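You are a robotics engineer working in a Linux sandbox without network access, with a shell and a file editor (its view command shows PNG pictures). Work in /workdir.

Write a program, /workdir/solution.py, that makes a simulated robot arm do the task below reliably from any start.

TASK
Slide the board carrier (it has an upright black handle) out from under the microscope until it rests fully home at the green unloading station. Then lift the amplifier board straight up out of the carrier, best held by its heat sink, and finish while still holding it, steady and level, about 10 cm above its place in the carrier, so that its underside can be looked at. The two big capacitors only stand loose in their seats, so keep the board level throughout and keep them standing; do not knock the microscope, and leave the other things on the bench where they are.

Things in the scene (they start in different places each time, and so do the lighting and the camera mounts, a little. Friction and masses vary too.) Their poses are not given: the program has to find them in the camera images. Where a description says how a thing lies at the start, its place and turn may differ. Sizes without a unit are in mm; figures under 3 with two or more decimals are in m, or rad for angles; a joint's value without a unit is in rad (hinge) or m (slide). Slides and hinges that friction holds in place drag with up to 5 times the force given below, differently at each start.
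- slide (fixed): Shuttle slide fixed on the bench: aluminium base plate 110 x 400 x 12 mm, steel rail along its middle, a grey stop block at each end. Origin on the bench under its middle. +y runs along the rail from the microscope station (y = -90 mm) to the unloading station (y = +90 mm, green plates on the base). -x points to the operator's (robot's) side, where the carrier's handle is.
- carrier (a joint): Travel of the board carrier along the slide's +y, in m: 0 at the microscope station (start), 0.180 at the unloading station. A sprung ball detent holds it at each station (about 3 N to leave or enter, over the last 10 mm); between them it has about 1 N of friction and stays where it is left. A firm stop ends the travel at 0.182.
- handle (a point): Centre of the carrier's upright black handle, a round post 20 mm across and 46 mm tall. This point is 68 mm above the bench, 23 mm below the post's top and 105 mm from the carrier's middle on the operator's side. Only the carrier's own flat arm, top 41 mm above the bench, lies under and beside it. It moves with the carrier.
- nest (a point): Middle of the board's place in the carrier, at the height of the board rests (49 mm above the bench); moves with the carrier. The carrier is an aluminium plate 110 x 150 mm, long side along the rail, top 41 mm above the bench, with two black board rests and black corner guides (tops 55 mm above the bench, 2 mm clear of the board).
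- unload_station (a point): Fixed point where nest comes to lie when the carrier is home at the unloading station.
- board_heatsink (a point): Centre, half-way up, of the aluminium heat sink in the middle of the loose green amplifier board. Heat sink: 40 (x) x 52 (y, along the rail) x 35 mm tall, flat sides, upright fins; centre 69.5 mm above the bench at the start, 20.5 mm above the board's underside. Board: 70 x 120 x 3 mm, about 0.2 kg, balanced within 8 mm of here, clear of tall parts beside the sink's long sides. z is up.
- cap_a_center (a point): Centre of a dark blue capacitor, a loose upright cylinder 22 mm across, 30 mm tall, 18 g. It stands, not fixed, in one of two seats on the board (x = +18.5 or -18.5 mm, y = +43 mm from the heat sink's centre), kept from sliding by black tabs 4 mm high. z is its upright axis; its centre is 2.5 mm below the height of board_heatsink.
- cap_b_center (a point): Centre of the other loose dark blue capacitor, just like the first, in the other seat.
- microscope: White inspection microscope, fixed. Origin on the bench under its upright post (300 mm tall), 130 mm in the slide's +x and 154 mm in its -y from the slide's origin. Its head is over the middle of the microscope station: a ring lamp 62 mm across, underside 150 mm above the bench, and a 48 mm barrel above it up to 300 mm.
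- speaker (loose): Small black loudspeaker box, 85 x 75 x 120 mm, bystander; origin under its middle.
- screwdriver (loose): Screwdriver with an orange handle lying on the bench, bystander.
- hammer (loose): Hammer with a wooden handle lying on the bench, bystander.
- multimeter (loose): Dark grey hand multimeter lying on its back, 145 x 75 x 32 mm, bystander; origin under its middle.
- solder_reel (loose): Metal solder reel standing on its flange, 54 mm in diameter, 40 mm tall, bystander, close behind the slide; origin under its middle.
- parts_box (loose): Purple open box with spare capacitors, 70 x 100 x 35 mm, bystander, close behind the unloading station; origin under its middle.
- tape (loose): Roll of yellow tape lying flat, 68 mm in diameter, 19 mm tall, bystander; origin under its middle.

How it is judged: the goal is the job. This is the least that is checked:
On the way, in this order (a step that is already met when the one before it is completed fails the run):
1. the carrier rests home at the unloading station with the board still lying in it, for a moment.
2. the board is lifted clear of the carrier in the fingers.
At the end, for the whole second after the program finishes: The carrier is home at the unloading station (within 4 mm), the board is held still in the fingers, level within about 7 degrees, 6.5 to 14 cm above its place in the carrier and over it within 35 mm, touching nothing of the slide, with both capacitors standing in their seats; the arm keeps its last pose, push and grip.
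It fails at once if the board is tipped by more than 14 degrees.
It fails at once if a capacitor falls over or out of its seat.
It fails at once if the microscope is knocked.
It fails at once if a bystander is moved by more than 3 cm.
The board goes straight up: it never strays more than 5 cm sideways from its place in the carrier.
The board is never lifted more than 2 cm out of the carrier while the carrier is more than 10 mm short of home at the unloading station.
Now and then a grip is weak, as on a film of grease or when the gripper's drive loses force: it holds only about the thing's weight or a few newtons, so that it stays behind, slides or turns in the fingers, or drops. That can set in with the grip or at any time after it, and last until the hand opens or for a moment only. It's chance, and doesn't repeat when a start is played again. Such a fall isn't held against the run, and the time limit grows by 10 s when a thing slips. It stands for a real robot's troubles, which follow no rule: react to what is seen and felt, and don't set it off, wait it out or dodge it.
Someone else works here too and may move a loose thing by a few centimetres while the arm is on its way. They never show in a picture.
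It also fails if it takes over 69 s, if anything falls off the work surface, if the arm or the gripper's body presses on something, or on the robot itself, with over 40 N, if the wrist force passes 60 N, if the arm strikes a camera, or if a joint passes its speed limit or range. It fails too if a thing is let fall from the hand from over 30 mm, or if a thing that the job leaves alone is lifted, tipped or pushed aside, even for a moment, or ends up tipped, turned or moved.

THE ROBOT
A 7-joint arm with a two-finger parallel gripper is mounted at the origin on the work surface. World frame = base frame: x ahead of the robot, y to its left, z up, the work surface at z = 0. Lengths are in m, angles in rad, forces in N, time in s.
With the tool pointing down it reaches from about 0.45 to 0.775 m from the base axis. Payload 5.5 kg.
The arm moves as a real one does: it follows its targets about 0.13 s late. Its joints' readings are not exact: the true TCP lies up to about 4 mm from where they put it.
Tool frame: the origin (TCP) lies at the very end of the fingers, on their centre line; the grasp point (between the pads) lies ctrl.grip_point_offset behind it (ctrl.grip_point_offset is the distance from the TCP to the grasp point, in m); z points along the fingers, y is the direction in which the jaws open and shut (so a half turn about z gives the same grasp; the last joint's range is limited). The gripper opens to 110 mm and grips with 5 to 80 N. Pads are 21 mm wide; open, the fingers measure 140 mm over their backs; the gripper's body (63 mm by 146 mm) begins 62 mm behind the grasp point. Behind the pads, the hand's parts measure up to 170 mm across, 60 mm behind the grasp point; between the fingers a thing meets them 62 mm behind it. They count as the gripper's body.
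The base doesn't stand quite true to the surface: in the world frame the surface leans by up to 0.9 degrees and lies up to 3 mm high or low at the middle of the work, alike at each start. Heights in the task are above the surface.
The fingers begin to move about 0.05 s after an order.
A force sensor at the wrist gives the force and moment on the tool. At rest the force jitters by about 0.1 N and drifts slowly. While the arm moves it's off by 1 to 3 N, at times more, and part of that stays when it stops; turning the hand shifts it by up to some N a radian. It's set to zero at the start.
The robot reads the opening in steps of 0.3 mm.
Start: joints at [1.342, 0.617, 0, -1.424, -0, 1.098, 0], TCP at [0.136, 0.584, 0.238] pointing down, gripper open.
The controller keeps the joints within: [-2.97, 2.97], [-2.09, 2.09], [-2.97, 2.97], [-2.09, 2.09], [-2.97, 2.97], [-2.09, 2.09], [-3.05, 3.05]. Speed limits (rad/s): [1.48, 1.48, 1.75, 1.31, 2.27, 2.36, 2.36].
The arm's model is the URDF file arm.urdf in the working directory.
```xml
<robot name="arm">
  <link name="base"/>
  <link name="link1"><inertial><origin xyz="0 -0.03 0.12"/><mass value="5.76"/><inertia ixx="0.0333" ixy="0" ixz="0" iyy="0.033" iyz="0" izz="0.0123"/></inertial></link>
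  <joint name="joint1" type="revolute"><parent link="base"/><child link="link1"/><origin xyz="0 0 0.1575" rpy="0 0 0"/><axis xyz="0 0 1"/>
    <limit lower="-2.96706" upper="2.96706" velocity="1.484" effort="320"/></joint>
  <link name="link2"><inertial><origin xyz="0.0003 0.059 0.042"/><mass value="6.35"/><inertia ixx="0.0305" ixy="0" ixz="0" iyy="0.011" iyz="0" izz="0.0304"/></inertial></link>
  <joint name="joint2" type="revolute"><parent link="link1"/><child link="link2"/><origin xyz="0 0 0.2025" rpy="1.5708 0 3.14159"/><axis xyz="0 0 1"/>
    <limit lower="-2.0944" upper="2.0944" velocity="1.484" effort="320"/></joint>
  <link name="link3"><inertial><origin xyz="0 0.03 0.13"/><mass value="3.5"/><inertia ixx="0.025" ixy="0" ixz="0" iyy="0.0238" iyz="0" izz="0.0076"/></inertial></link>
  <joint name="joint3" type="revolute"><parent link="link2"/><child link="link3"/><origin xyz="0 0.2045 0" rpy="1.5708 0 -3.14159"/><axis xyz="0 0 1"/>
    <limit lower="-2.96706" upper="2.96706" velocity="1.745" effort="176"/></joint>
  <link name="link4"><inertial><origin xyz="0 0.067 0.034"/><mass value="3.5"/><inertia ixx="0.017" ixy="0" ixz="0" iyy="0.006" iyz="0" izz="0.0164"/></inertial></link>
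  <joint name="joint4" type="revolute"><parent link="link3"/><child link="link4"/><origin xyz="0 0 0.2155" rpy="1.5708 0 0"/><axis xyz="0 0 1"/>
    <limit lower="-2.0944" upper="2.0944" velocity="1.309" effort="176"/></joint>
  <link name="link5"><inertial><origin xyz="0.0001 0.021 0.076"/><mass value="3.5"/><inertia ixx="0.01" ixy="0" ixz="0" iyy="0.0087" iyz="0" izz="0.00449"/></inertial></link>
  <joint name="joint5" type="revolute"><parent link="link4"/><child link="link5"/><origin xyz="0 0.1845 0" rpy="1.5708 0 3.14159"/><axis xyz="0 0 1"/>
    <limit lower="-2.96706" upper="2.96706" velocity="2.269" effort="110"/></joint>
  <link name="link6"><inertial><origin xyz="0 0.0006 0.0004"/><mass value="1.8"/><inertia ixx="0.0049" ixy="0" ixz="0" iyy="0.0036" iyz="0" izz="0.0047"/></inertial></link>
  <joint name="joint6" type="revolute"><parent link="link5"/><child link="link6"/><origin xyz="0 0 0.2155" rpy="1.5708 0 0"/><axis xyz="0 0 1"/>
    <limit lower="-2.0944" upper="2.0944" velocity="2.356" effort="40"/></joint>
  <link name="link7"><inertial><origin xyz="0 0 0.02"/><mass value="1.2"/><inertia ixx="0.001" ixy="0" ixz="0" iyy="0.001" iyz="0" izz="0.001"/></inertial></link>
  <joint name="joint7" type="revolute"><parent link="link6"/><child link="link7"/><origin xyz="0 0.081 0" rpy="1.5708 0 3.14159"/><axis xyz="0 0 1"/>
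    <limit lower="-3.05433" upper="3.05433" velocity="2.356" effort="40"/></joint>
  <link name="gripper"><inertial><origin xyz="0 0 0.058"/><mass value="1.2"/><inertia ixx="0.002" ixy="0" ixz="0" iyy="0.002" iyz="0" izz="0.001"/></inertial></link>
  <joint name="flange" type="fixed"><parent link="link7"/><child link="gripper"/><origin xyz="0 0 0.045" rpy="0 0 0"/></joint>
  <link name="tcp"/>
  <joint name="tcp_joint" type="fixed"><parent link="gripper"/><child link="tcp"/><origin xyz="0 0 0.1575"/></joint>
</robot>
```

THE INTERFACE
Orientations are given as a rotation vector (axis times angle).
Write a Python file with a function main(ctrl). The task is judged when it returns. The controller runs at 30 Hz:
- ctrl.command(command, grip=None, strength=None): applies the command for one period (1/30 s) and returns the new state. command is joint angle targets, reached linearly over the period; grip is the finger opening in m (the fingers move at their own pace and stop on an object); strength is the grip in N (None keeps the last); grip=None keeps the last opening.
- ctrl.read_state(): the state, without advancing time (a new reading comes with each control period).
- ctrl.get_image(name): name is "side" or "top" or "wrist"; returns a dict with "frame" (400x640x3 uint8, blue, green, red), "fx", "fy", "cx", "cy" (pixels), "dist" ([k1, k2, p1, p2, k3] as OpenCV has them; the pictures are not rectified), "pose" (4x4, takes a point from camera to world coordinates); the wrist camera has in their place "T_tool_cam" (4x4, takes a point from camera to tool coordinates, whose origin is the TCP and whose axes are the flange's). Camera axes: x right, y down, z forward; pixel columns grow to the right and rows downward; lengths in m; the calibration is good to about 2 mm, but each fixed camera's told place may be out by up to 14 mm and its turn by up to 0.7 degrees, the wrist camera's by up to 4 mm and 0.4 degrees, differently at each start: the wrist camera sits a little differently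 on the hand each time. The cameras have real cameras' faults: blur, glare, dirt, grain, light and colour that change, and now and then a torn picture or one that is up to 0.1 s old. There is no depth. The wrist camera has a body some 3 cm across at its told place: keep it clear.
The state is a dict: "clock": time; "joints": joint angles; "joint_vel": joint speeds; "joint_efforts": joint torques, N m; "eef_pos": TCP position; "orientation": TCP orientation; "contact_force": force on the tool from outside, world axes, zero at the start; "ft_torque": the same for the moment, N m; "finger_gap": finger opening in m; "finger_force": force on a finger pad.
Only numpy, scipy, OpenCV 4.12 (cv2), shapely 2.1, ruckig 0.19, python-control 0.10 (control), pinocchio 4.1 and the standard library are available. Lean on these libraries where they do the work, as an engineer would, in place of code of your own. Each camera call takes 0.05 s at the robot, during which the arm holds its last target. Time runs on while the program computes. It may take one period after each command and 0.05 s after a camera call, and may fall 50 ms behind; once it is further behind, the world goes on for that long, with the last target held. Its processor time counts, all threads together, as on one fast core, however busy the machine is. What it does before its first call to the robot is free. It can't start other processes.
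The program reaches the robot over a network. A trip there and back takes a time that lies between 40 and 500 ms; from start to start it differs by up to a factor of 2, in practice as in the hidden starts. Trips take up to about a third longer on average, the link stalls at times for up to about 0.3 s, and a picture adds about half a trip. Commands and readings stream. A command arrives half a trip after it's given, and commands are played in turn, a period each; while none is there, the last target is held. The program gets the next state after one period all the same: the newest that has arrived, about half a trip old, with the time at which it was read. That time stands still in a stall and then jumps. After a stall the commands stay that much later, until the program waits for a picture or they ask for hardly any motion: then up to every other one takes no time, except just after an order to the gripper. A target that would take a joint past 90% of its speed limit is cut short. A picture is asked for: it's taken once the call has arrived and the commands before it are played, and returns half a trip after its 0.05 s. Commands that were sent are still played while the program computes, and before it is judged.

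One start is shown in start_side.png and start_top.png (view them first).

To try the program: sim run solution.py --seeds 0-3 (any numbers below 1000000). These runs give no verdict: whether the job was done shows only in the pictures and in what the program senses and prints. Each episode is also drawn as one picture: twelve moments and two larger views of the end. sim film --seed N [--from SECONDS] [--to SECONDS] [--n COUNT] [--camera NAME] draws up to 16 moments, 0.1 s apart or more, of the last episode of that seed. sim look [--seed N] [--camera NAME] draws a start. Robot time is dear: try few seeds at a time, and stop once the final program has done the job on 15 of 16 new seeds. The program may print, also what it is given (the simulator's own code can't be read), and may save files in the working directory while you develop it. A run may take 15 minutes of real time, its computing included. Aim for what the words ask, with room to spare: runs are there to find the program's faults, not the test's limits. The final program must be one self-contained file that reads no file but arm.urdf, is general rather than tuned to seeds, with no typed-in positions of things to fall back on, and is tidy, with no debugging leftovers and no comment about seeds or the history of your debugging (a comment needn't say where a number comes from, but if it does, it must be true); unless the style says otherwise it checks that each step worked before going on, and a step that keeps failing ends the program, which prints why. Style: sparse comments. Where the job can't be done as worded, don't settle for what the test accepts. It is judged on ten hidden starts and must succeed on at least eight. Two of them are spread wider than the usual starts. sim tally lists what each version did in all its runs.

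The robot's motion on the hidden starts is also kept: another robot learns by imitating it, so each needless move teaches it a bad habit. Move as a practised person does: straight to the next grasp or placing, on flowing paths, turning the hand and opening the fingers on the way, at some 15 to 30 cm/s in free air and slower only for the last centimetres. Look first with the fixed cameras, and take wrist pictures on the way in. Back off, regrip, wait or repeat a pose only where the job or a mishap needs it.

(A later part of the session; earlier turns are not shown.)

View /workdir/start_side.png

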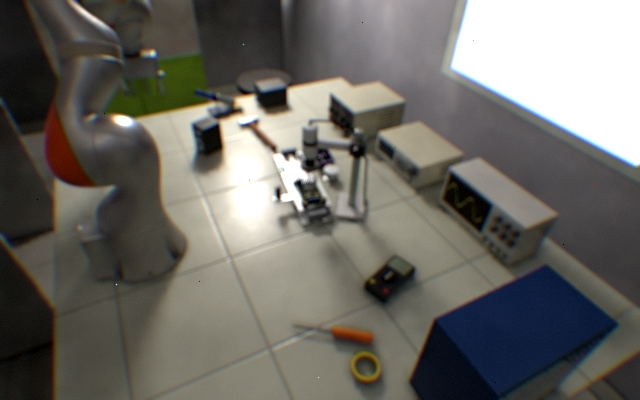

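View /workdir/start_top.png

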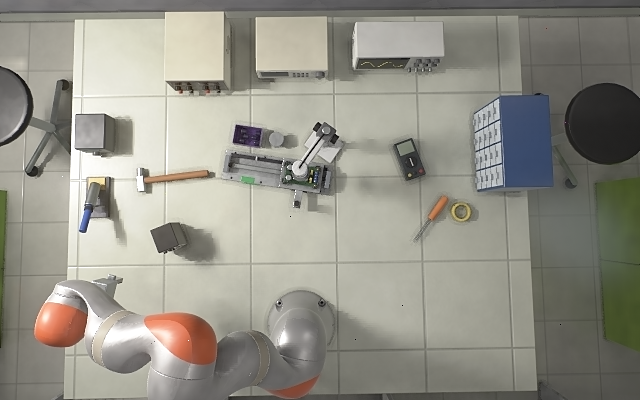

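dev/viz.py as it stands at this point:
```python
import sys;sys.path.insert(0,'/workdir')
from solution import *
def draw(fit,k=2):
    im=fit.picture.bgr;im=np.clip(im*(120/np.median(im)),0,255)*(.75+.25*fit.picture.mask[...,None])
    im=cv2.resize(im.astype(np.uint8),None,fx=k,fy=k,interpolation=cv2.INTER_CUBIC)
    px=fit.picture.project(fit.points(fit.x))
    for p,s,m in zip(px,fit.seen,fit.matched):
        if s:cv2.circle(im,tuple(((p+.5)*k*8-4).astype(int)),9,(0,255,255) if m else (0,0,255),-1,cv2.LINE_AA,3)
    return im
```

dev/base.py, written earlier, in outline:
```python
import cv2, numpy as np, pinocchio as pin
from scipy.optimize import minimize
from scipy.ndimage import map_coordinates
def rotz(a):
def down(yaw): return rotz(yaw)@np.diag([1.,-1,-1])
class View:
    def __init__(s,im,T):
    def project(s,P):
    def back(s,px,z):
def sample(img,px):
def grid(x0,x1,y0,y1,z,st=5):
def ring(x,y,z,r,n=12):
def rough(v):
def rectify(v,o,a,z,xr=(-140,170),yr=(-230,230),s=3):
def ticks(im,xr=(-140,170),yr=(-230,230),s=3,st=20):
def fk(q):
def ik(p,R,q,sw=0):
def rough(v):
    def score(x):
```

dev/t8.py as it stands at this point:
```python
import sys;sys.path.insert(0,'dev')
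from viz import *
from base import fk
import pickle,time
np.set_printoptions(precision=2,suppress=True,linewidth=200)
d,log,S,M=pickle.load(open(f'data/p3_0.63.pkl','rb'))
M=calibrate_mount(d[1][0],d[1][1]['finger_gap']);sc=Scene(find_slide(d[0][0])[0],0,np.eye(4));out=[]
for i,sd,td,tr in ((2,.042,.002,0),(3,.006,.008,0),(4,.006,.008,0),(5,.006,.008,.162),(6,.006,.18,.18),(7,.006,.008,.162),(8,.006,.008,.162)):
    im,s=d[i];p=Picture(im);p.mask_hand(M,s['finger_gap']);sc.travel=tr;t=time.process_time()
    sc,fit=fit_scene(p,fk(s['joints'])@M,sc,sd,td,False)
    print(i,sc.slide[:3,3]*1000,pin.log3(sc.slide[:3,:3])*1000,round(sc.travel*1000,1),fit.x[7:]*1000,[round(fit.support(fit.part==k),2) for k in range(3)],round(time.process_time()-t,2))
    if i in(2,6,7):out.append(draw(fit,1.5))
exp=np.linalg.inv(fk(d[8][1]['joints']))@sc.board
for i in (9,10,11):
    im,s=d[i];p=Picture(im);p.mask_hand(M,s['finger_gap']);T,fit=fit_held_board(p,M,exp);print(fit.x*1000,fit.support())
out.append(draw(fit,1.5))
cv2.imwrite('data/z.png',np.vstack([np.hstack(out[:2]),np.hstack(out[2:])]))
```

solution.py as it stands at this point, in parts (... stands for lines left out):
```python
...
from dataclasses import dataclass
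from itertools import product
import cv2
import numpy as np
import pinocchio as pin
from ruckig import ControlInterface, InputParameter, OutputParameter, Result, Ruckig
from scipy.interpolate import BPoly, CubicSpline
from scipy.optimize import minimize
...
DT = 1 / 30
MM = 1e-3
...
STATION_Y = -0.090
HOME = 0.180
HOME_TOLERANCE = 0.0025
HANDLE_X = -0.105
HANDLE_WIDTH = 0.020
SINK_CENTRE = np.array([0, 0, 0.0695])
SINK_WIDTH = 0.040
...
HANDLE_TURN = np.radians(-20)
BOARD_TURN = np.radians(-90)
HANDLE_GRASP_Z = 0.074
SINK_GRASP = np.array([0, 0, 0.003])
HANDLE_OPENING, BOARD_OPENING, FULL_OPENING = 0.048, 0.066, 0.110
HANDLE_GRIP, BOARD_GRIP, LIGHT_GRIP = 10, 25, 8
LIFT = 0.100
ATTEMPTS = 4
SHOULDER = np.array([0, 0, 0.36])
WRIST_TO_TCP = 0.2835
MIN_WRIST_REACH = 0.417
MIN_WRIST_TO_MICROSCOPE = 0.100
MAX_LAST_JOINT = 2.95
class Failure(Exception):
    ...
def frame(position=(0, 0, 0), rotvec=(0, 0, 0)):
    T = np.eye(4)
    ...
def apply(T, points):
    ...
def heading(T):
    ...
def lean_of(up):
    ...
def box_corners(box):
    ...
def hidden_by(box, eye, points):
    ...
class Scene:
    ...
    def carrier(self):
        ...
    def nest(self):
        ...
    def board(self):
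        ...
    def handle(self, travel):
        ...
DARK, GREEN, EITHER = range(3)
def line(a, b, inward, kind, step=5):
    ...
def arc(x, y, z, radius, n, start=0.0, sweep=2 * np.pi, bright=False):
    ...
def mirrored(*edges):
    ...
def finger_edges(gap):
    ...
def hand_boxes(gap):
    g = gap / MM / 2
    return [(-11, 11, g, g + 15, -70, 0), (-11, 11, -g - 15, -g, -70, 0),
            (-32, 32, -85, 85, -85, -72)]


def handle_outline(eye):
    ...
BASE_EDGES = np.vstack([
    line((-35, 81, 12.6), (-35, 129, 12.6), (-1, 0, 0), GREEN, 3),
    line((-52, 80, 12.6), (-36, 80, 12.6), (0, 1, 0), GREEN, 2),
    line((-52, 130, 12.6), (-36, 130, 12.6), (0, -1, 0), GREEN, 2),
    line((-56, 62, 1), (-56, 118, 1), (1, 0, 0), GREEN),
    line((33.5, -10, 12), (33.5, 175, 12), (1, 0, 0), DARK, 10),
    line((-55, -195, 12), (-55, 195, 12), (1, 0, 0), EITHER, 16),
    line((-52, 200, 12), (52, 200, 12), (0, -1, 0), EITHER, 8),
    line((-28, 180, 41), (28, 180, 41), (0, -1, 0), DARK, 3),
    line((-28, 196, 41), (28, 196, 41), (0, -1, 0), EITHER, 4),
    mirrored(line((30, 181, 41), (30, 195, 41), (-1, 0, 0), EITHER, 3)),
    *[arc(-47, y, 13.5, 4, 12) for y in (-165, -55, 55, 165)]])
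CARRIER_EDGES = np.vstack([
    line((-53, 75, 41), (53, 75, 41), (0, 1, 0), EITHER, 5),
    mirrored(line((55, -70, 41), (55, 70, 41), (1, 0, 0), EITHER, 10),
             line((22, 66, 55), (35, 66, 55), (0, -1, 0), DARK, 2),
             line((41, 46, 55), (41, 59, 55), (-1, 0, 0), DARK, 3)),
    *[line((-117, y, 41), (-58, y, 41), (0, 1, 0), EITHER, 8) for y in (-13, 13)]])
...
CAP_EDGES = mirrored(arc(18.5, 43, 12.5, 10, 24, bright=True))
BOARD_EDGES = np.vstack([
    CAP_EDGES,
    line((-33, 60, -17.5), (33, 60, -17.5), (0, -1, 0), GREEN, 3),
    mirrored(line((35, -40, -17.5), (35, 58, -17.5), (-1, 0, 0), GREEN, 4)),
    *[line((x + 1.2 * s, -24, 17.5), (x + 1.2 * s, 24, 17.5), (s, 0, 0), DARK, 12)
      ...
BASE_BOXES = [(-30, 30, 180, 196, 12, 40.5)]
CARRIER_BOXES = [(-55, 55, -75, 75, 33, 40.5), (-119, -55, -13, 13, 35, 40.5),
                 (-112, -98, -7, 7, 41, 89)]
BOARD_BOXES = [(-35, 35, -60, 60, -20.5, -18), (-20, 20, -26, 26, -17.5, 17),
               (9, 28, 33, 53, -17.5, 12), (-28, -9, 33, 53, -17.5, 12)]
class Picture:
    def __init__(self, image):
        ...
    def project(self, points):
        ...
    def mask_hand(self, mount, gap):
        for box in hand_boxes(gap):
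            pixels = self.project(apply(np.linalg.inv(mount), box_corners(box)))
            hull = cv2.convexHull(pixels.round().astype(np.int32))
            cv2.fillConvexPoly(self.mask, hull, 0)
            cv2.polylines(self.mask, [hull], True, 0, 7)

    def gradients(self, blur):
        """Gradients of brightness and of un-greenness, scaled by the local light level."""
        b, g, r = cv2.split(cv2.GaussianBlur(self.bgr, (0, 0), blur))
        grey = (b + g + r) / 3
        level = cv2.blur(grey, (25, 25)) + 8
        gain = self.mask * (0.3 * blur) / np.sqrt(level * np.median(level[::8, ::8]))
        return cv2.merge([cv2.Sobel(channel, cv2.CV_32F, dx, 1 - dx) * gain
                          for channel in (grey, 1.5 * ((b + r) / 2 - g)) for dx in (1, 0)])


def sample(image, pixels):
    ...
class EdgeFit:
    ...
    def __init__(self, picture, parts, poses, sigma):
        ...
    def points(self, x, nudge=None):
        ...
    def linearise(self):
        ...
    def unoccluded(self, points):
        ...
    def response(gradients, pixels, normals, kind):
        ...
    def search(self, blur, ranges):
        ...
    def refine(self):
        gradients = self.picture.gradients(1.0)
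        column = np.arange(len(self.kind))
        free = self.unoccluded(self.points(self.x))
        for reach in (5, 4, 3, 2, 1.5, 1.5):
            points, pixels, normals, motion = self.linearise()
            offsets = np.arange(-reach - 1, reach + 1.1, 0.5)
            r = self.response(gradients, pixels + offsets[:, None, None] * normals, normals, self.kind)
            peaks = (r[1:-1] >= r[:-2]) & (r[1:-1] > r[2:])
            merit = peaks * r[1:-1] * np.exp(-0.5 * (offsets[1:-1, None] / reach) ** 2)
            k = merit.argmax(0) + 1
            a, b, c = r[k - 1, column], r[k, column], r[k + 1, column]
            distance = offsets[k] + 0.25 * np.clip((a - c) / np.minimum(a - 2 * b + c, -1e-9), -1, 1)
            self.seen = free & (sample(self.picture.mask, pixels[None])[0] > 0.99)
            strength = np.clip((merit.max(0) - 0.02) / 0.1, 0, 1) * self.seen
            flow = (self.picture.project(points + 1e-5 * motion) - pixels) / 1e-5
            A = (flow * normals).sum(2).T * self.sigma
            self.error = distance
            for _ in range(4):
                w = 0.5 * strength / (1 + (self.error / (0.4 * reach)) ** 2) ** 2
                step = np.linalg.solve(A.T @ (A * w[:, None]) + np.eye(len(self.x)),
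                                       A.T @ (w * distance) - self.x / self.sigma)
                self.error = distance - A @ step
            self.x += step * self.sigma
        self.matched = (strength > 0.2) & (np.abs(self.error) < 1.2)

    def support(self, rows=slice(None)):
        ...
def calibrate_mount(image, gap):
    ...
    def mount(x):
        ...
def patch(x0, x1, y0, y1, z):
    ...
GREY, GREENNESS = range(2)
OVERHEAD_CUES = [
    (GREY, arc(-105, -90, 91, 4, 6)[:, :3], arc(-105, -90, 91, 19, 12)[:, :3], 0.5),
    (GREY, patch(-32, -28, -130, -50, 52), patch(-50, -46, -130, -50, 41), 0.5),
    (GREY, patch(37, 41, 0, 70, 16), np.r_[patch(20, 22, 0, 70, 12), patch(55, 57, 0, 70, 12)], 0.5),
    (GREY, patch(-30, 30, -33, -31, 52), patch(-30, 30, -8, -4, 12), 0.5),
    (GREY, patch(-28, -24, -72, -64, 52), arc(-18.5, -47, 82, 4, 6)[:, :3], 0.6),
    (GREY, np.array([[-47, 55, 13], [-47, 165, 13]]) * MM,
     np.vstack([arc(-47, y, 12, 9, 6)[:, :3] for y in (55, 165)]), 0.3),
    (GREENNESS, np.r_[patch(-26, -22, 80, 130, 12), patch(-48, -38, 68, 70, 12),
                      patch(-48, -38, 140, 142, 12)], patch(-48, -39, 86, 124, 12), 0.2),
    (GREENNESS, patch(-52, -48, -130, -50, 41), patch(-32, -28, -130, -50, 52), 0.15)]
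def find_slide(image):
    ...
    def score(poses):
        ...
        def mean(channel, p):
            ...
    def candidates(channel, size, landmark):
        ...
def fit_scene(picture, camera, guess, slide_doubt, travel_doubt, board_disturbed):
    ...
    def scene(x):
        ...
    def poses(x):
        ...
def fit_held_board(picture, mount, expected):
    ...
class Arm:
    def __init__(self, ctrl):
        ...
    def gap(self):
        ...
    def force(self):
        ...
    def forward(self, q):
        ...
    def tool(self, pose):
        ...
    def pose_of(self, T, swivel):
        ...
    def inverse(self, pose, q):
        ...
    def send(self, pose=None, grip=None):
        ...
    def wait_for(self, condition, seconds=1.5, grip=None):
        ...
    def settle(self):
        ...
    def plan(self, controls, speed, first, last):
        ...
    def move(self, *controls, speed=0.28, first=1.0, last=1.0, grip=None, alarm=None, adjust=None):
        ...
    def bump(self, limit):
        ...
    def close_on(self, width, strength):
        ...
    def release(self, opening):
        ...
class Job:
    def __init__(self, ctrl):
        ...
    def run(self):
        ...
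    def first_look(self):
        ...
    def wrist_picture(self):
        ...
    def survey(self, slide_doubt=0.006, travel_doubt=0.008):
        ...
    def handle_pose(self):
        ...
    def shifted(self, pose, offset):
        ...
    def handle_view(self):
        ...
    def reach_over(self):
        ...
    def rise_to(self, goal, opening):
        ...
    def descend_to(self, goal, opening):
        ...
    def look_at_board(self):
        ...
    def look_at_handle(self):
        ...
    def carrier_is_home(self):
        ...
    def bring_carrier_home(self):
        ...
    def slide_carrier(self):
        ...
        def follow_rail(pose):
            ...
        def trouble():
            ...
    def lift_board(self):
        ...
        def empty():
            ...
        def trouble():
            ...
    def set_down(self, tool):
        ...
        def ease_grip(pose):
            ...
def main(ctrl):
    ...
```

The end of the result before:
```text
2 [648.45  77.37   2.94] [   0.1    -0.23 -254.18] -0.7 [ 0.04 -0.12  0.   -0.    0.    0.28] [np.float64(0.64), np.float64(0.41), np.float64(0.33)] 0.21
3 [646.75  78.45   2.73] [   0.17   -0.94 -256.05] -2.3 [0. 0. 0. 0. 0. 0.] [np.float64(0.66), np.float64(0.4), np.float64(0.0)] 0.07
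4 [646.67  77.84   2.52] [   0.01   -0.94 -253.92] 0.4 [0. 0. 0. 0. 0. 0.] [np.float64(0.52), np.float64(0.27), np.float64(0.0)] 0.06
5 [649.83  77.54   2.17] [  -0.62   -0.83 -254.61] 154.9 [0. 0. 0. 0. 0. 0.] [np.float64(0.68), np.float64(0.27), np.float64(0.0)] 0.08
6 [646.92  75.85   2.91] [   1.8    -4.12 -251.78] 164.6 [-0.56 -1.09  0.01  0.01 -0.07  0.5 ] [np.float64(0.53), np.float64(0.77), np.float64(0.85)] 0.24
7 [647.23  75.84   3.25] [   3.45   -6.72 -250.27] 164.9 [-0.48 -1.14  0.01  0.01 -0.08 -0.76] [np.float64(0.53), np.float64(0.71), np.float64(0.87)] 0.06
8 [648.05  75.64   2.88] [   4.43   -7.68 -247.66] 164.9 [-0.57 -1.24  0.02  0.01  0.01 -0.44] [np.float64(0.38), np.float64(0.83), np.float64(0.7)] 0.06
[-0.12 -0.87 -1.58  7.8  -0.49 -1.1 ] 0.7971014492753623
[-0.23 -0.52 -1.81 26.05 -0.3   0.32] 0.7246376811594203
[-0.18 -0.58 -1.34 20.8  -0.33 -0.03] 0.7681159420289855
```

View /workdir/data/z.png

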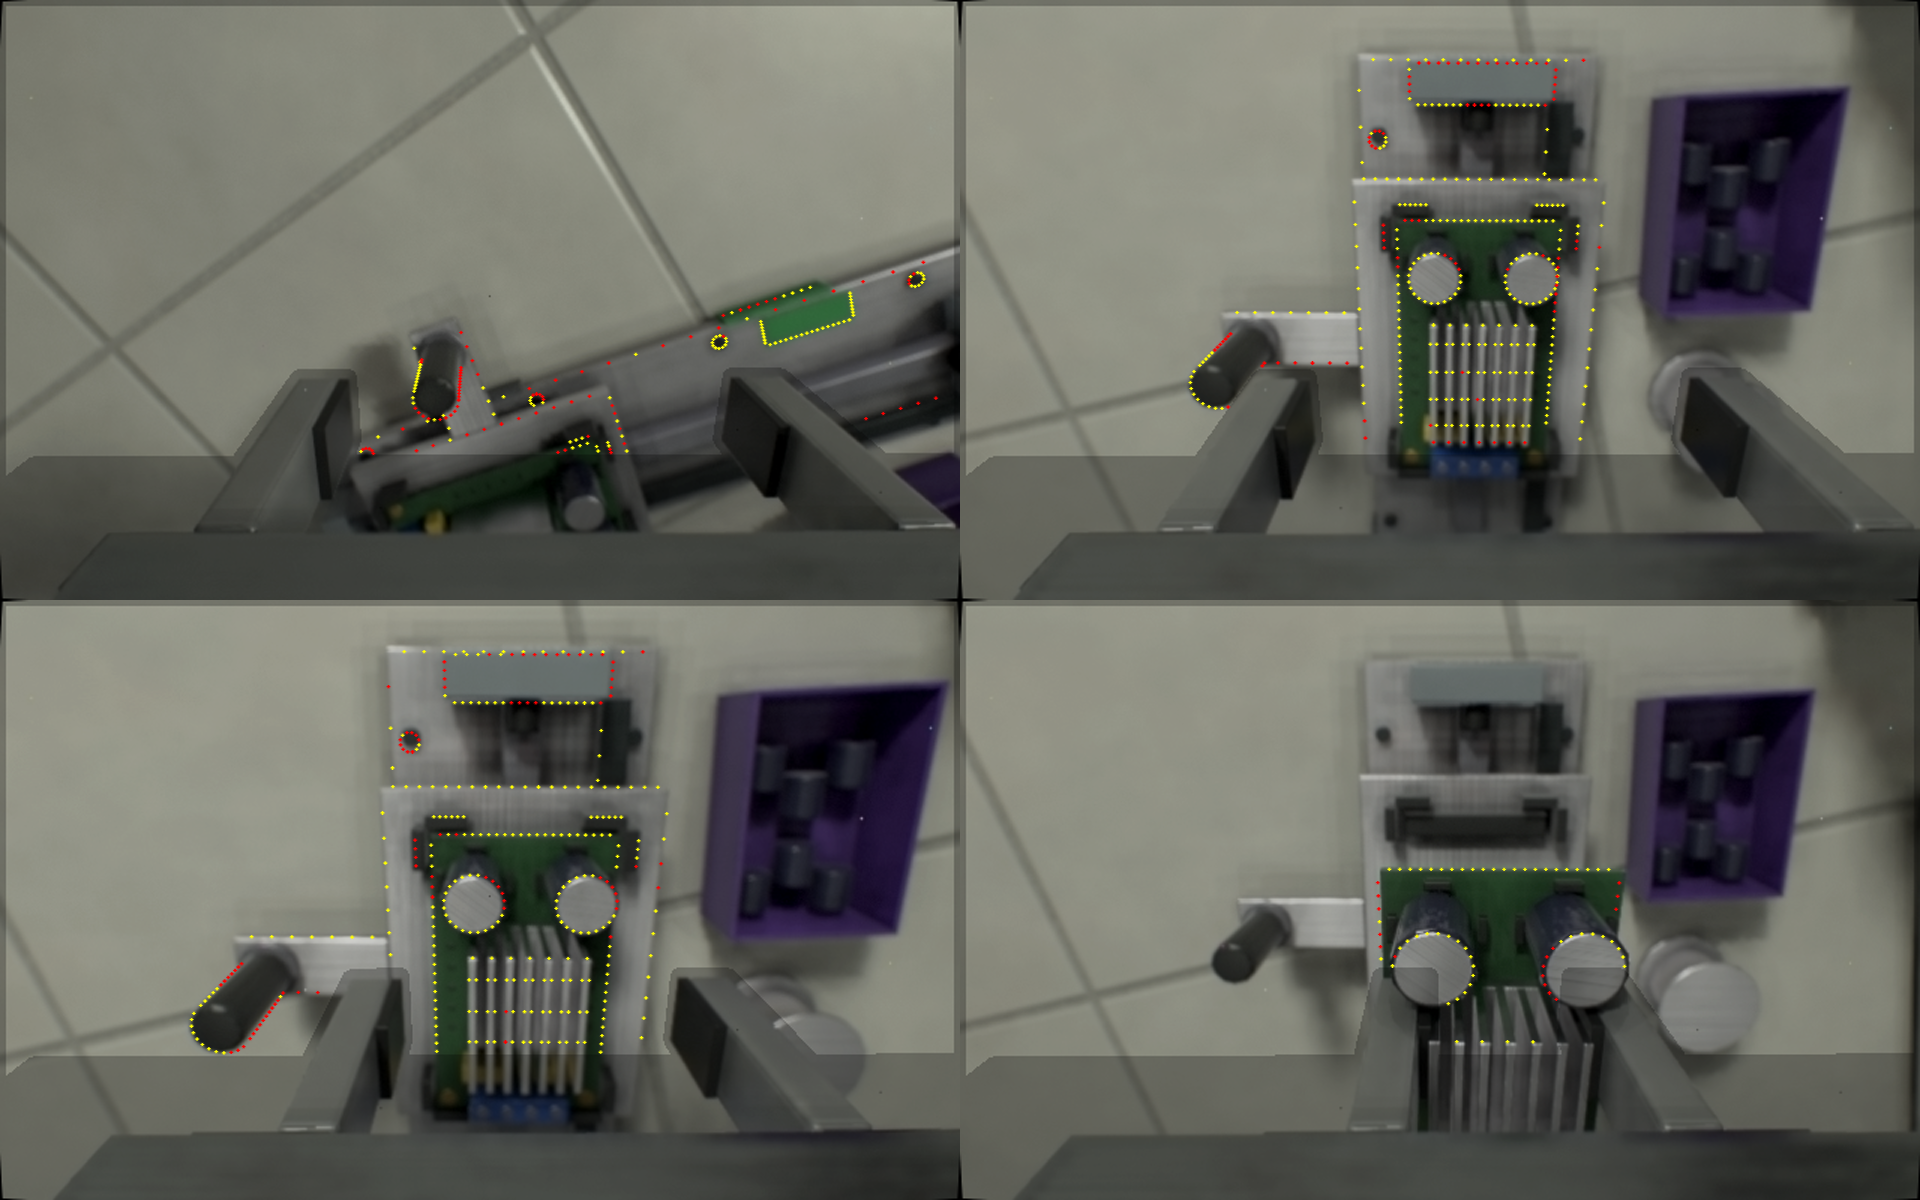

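```bash
cd /workdir; python3 - <<'E'
s=open('solution.py').read()
s=s.replace("(-32, 32, -85, 85, -85, -72)","(-32, 32, -85, 85, -95, -84)")
s=s.replace('''    def gradients(self, blur):
        """Gradients of brightness and of un-greenness, scaled by the local light level."""
        b, g, r = cv2.split(cv2.GaussianBlur(self.bgr, (0, 0), blur))
''','''    def gradients(self, blur, gamma=1.0):
        """Gradients of brightness and of un-greenness, scaled by the local light level."""
        b, g, r = cv2.split(cv2.GaussianBlur(cv2.pow(self.bgr, gamma), (0, 0), blur))
''')
s=s.replace('''        gradients = self.picture.gradients(1.0)
''','''        # Blurred edges lie true in linear light; their contrast is judged in the picture as it is.
        linear, plain = self.picture.gradients(1.0, GAMMA), self.picture.gradients(1.0)
''')
s=s.replace('''            r = self.response(gradients, pixels + offsets[:, None, None] * normals, normals, self.kind)
''','''            probes = pixels + offsets[:, None, None] * normals
            r, contrast = (self.response(g, probes, normals, self.kind) for g in (linear, plain))
''').replace("merit = peaks * r[1:-1] *","merit = peaks * contrast[1:-1] *").replace("MM = 1e-3\n","MM = 1e-3\nGAMMA = 2.2\n")
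open('solution.py','w').write(s)
E
OMP_NUM_THREADS=1 python3 dev/t8.py; python3 -c "
import pickle,numpy as np
d=pickle.load(open('data/p3_0.63.pkl','rb'))[0];print(np.linalg.norm(d[5][1]['eef_pos']-d[4][1]['eef_pos']))"
```

View /workdir/data/z.png

```text
2 [647.11  77.12   5.51] [   1.01   -1.84 -262.16] 0.5 [ 0.18  0.38  0.   -0.    0.   -0.78] [np.float64(0.5), np.float64(0.53), np.float64(0.65)] 0.26
3 [645.02  75.99   4.99] [   0.81   -2.43 -250.34] 1.5 [ 0.28  0.    0.01 -0.01  0.    3.92] [np.float64(0.22), np.float64(0.52), np.float64(1.0)] 0.11
4 [644.78  75.79   4.86] [   0.88   -3.08 -252.28] 3.2 [0. 0. 0. 0. 0. 0.] [np.float64(0.42), np.float64(0.6), np.float64(0.0)] 0.11
5 [647.84  77.55   4.47] [   0.25   -2.83 -255.72] 155.4 [0. 0. 0. 0. 0. 0.] [np.float64(0.5), np.float64(0.26), np.float64(0.0)] 0.12
6 [646.67  76.14   3.66] [   1.07   -3.16 -249.43] 164.5 [-0.28 -0.97  0.01  0.01 -0.01 -5.68] [np.float64(0.55), np.float64(0.73), np.float64(0.6)] 0.32
7 [646.44  76.08   4.1 ] [   0.34   -4.85 -250.48] 164.7 [ 0.04 -1.05  0.02  0.01 -0.01 -5.4 ] [np.float64(0.53), np.float64(0.71), np.float64(0.63)] 0.09
8 [647.89  75.62   4.61] [  -0.     -6.23 -246.88] 164.9 [-0.95 -0.94  0.02  0.04 -0.03 -6.35] [np.float64(0.35), np.float64(0.78), np.float64(0.64)] 0.09
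[ 0.68 -0.29 -0.99 17.61  0.32 -2.63] 0.7142857142857143
[ 0.64 -0.21 -0.79 18.74  0.12 -2.69] 0.6593406593406593
[ 0.52  0.46 -0.92 43.64  0.13 -1.3 ] 0.6222222222222222
0.16133327528549823
```

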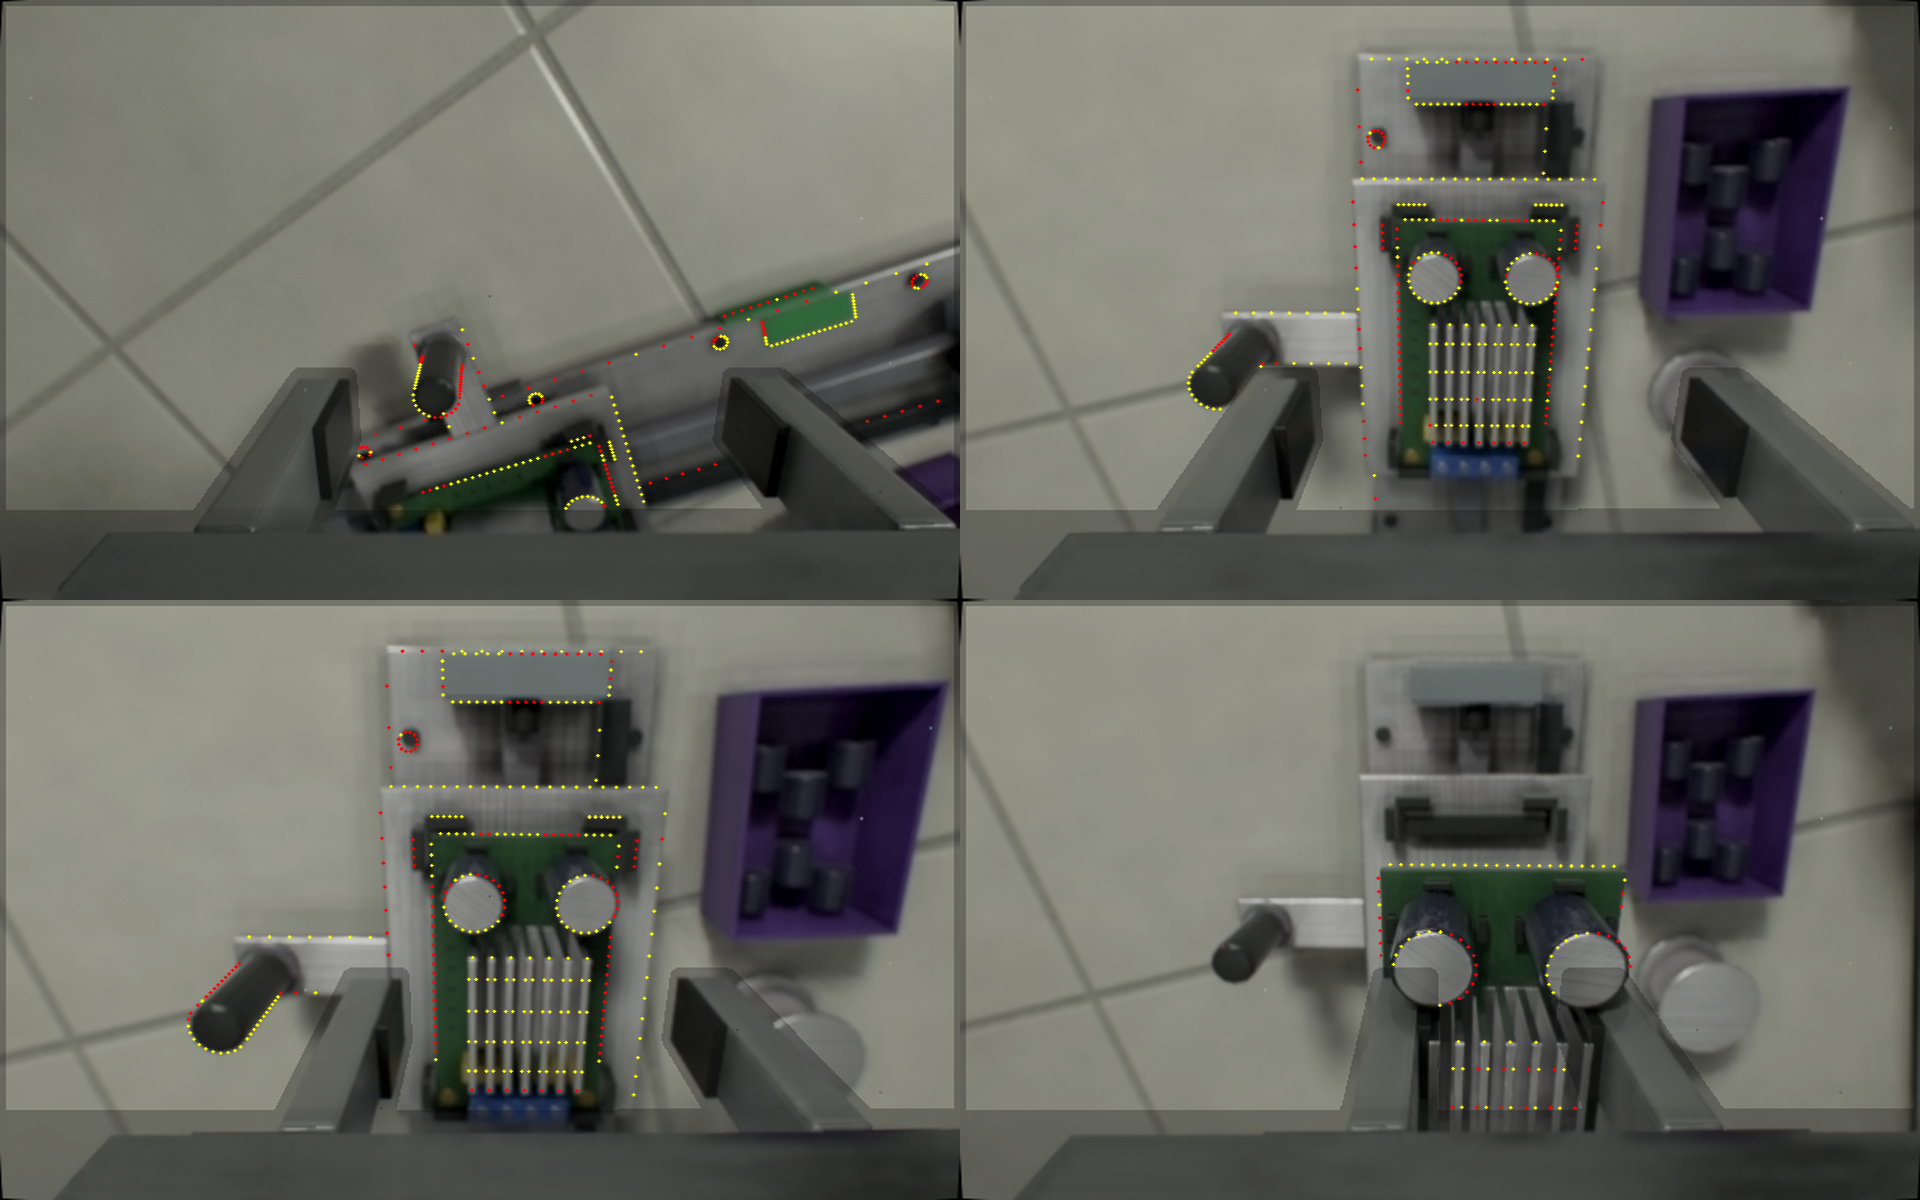

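```bash
cd /workdir; python3 - <<'E'
s=open('solution.py').read()
s=s.replace("blur, gamma=1.0)","blur)").replace("cv2.pow(self.bgr, gamma)","self.bgr").replace("GAMMA = 2.2\n","")
s=s.replace('''        # Blurred edges lie true in linear light; their contrast is judged in the picture as it is.
        linear, plain = self.picture.gradients(1.0, GAMMA), self.picture.gradients(1.0)
''','''        gradients = self.picture.gradients(1.0)
''').replace('''            probes = pixels + offsets[:, None, None] * normals
            r, contrast = (self.response(g, probes, normals, self.kind) for g in (linear, plain))
''','''            r = self.response(gradients, pixels + offsets[:, None, None] * normals, normals, self.kind)
''').replace("peaks * contrast[1:-1]","peaks * r[1:-1]")
open('solution.py','w').write(s)
E
cat > dev/logger.py <<'E'

import pickle as _pk, time as _tm, traceback as _tb
class _Spy:
    def __init__(s,c): s.c=c;s.grip_point_offset=c.grip_point_offset;s.log=[];s.ims=[];s.fits=[];s.q=None;s.hook=None
    def read_state(s): return s.c.read_state()
    def command(s,q,g=None,st=None):
        if s.hook: q,g,st=s.hook(s,q,g,st)
        r=s.c.command(q,g,st);s.q=np.array(q);s.log.append((dict(r),s.q,g,st));return r
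    def get_image(s,n):
        im=s.c.get_image(n);s.ims.append((n,im,dict(s.c.read_state()),s.q));return im
_main=main
def main(ctrl):
    global fit_scene,fit_held_board
    np.set_printoptions(precision=1,suppress=True,linewidth=200)
    spy=_Spy(ctrl);spy.hook=globals().get('_hook');f1,f2=fit_scene,fit_held_board
    def fit_scene(p,cam,guess,*a):
        g=Scene(guess.slide,guess.travel,guess.board_in_nest);r=f1(p,cam,guess,*a);sc,fit=r[0],r[-1]
        spy.fits.append(('scene',len(spy.ims)-1,cam,(g.slide,g.travel),a,(sc.slide,sc.travel,sc.board_in_nest)))
        print(f"t={ctrl.read_state()['clock']:.1f} scene",fit.x[:6]*1000,f'travel {sc.travel*1000:.1f}',fit.x[7:]*1000,[round(float(fit.support(fit.part==k)),2) for k in range(3)]);return r
    def fit_held_board(p,m,e):
        r=f2(p,m,e);fit=r[-1];spy.fits.append(('held',len(spy.ims)-1,m,e));print(f"t={ctrl.read_state()['clock']:.1f} held",fit.x*1000,round(fit.support(),2));return r
    try:_main(spy)
    except Exception:print(_tb.format_exc())
    name='/workdir/data/run_%d.pkl'%(_tm.time()*10%1e6);print(name)
    _pk.dump((spy.ims,spy.log,spy.fits),open(name,'wb'))
E
cat solution.py dev/logger.py > dev/logged.py; sim run dev/logged.py --seeds 0-2
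```

```text
seed 0: ran (14.45 s, 0.18 s of it while the program computed)
  peaks (forces smoothed over 0.04 s; joint_speed as a share of its limit): {'wrist_N': 8.78, 'joint_speed': 0.64}
  printed:
    t=4.1 scene [-4.5 -5.3  2.5 -1.9  0.2 13.4] travel -0.4 [ 0.5 -0.2  0.   0.  -0.  -5.1] [0.59, 0.52, 0.69]
    t=9.7 scene [-0.1 -1.8  0.9  1.5 -3.4 -5.9] travel 182.1 [-0.5 -0.4 -0.  -0.  -0.1 -1.1] [0.49, 0.71, 0.95]
    t=12.8 held [ 0.3 -0.  -0.3 10.5 -0.  -0. ] 0.77
    t=13.0 held [ 0.3 -0.  -0.2  8.9  0.2 -0.3] 0.78
    The board is held level above the carrier; both capacitors stand.
    /workdir/data/run_182146.pkl
seed 1: ran (14.38 s, 0.11 s of it while the program computed)
  peaks (forces smoothed over 0.04 s; joint_speed as a share of its limit): {'wrist_N': 16.79, 'joint_speed': 0.64}
  printed:
    t=4.0 scene [  9.2 -28.    1.5   0.2   1.1   7.5] travel -1.3 [ 0.4 -0.   0.   0.   0.  -6.4] [0.76, 0.43, 0.42]
    t=9.7 scene [-2.  -0.3  1.5 -2.5 -1.8 -6.9] travel 181.1 [-0.3  0.3 -0.  -0.   0.   1.1] [0.44, 0.6, 0.76]
    t=12.7 held [ 0.2 -0.3 -0.8 11.3 -0.4 -1.5] 0.61
    t=13.0 held [ 0.3 -0.2 -0.7 11.2 -0.4 -0.2] 0.61
    The board is held level above the carrier; both capacitors stand.
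    /workdir/data/run_182140.pkl
seed 2: ran (14.98 s, 0.11 s of it while the program computed)
  peaks (forces smoothed over 0.04 s; joint_speed as a share of its limit): {'wrist_N': 12.19, 'joint_speed': 0.64}
  printed:
    t=4.6 scene [-11.5  -7.4   3.6   0.5   0.3   1.7] travel -0.5 [-0.1 -0.   0.   0.  -0.  -3.7] [0.68, 0.52, 0.69]
    t=10.2 scene [-1.1 -1.5 -0.2  0.4 -2.5  2.4] travel 182.9 [-0.5 -0.3  0.  -0.  -0.  -0.4] [0.6, 0.69, 0.78]
    t=13.3 held [ 0.2 -0.3 -1.2 22.1 -0.1 -0.8] 0.72
    t=13.5 held [ 0.2 -0.3 -1.2 21.1 -0.1 -0.7] 0.7
    The board is held level above the carrier; both capacitors stand.
    /workdir/data/run_182190.pkl
seed 0 drawn, picture: /workdir/pics/film_7_0.png
seed 1 drawn, picture: /workdir/pics/film_7_1.png
seed 2 drawn, picture: /workdir/pics/film_7_2.png
3 run
```

```bash
cd /workdir; cat > dev/plot.py <<'E'
import sys;sys.path.insert(0,'dev')
from viz import *
import pickle,matplotlib.pyplot as plt
from base import fk
fs=sys.argv[1:];f,A=plt.subplots(4,len(fs),figsize=(20,12),squeeze=False,sharex='col')
for a,fn in zip(A.T,fs):
    ims,log,fits=pickle.load(open(fn,'rb'));S=fits[0][5][0];Si=np.linalg.inv(S)
    t=np.array([l[0]['clock'] for l in log]);P=apply(Si,np.array([l[0]['eef_pos'] for l in log]))*1000
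    F=np.array([l[0]['contact_force'] for l in log])@S[:3,:3]
    a[0].plot(t,np.clip(P,-200,250));a[0].set_title(fn);a[1].plot(t[2:],np.linalg.norm(P[2:]-P[:-2],axis=1)/np.maximum(t[2:]-t[:-2],1e-3));a[2].plot(t,F);a[3].plot(t,[[l[0]['finger_gap']*1000,l[0]['finger_force']] for l in log])
    for x in a:x.grid()
plt.tight_layout();plt.savefig('data/z.png')
E
python3 dev/plot.py data/run_182146.pkl data/run_182140.pkl data/run_182190.pkl
```

View /workdir/data/z.png

View /workdir/pics/film_7_1.png

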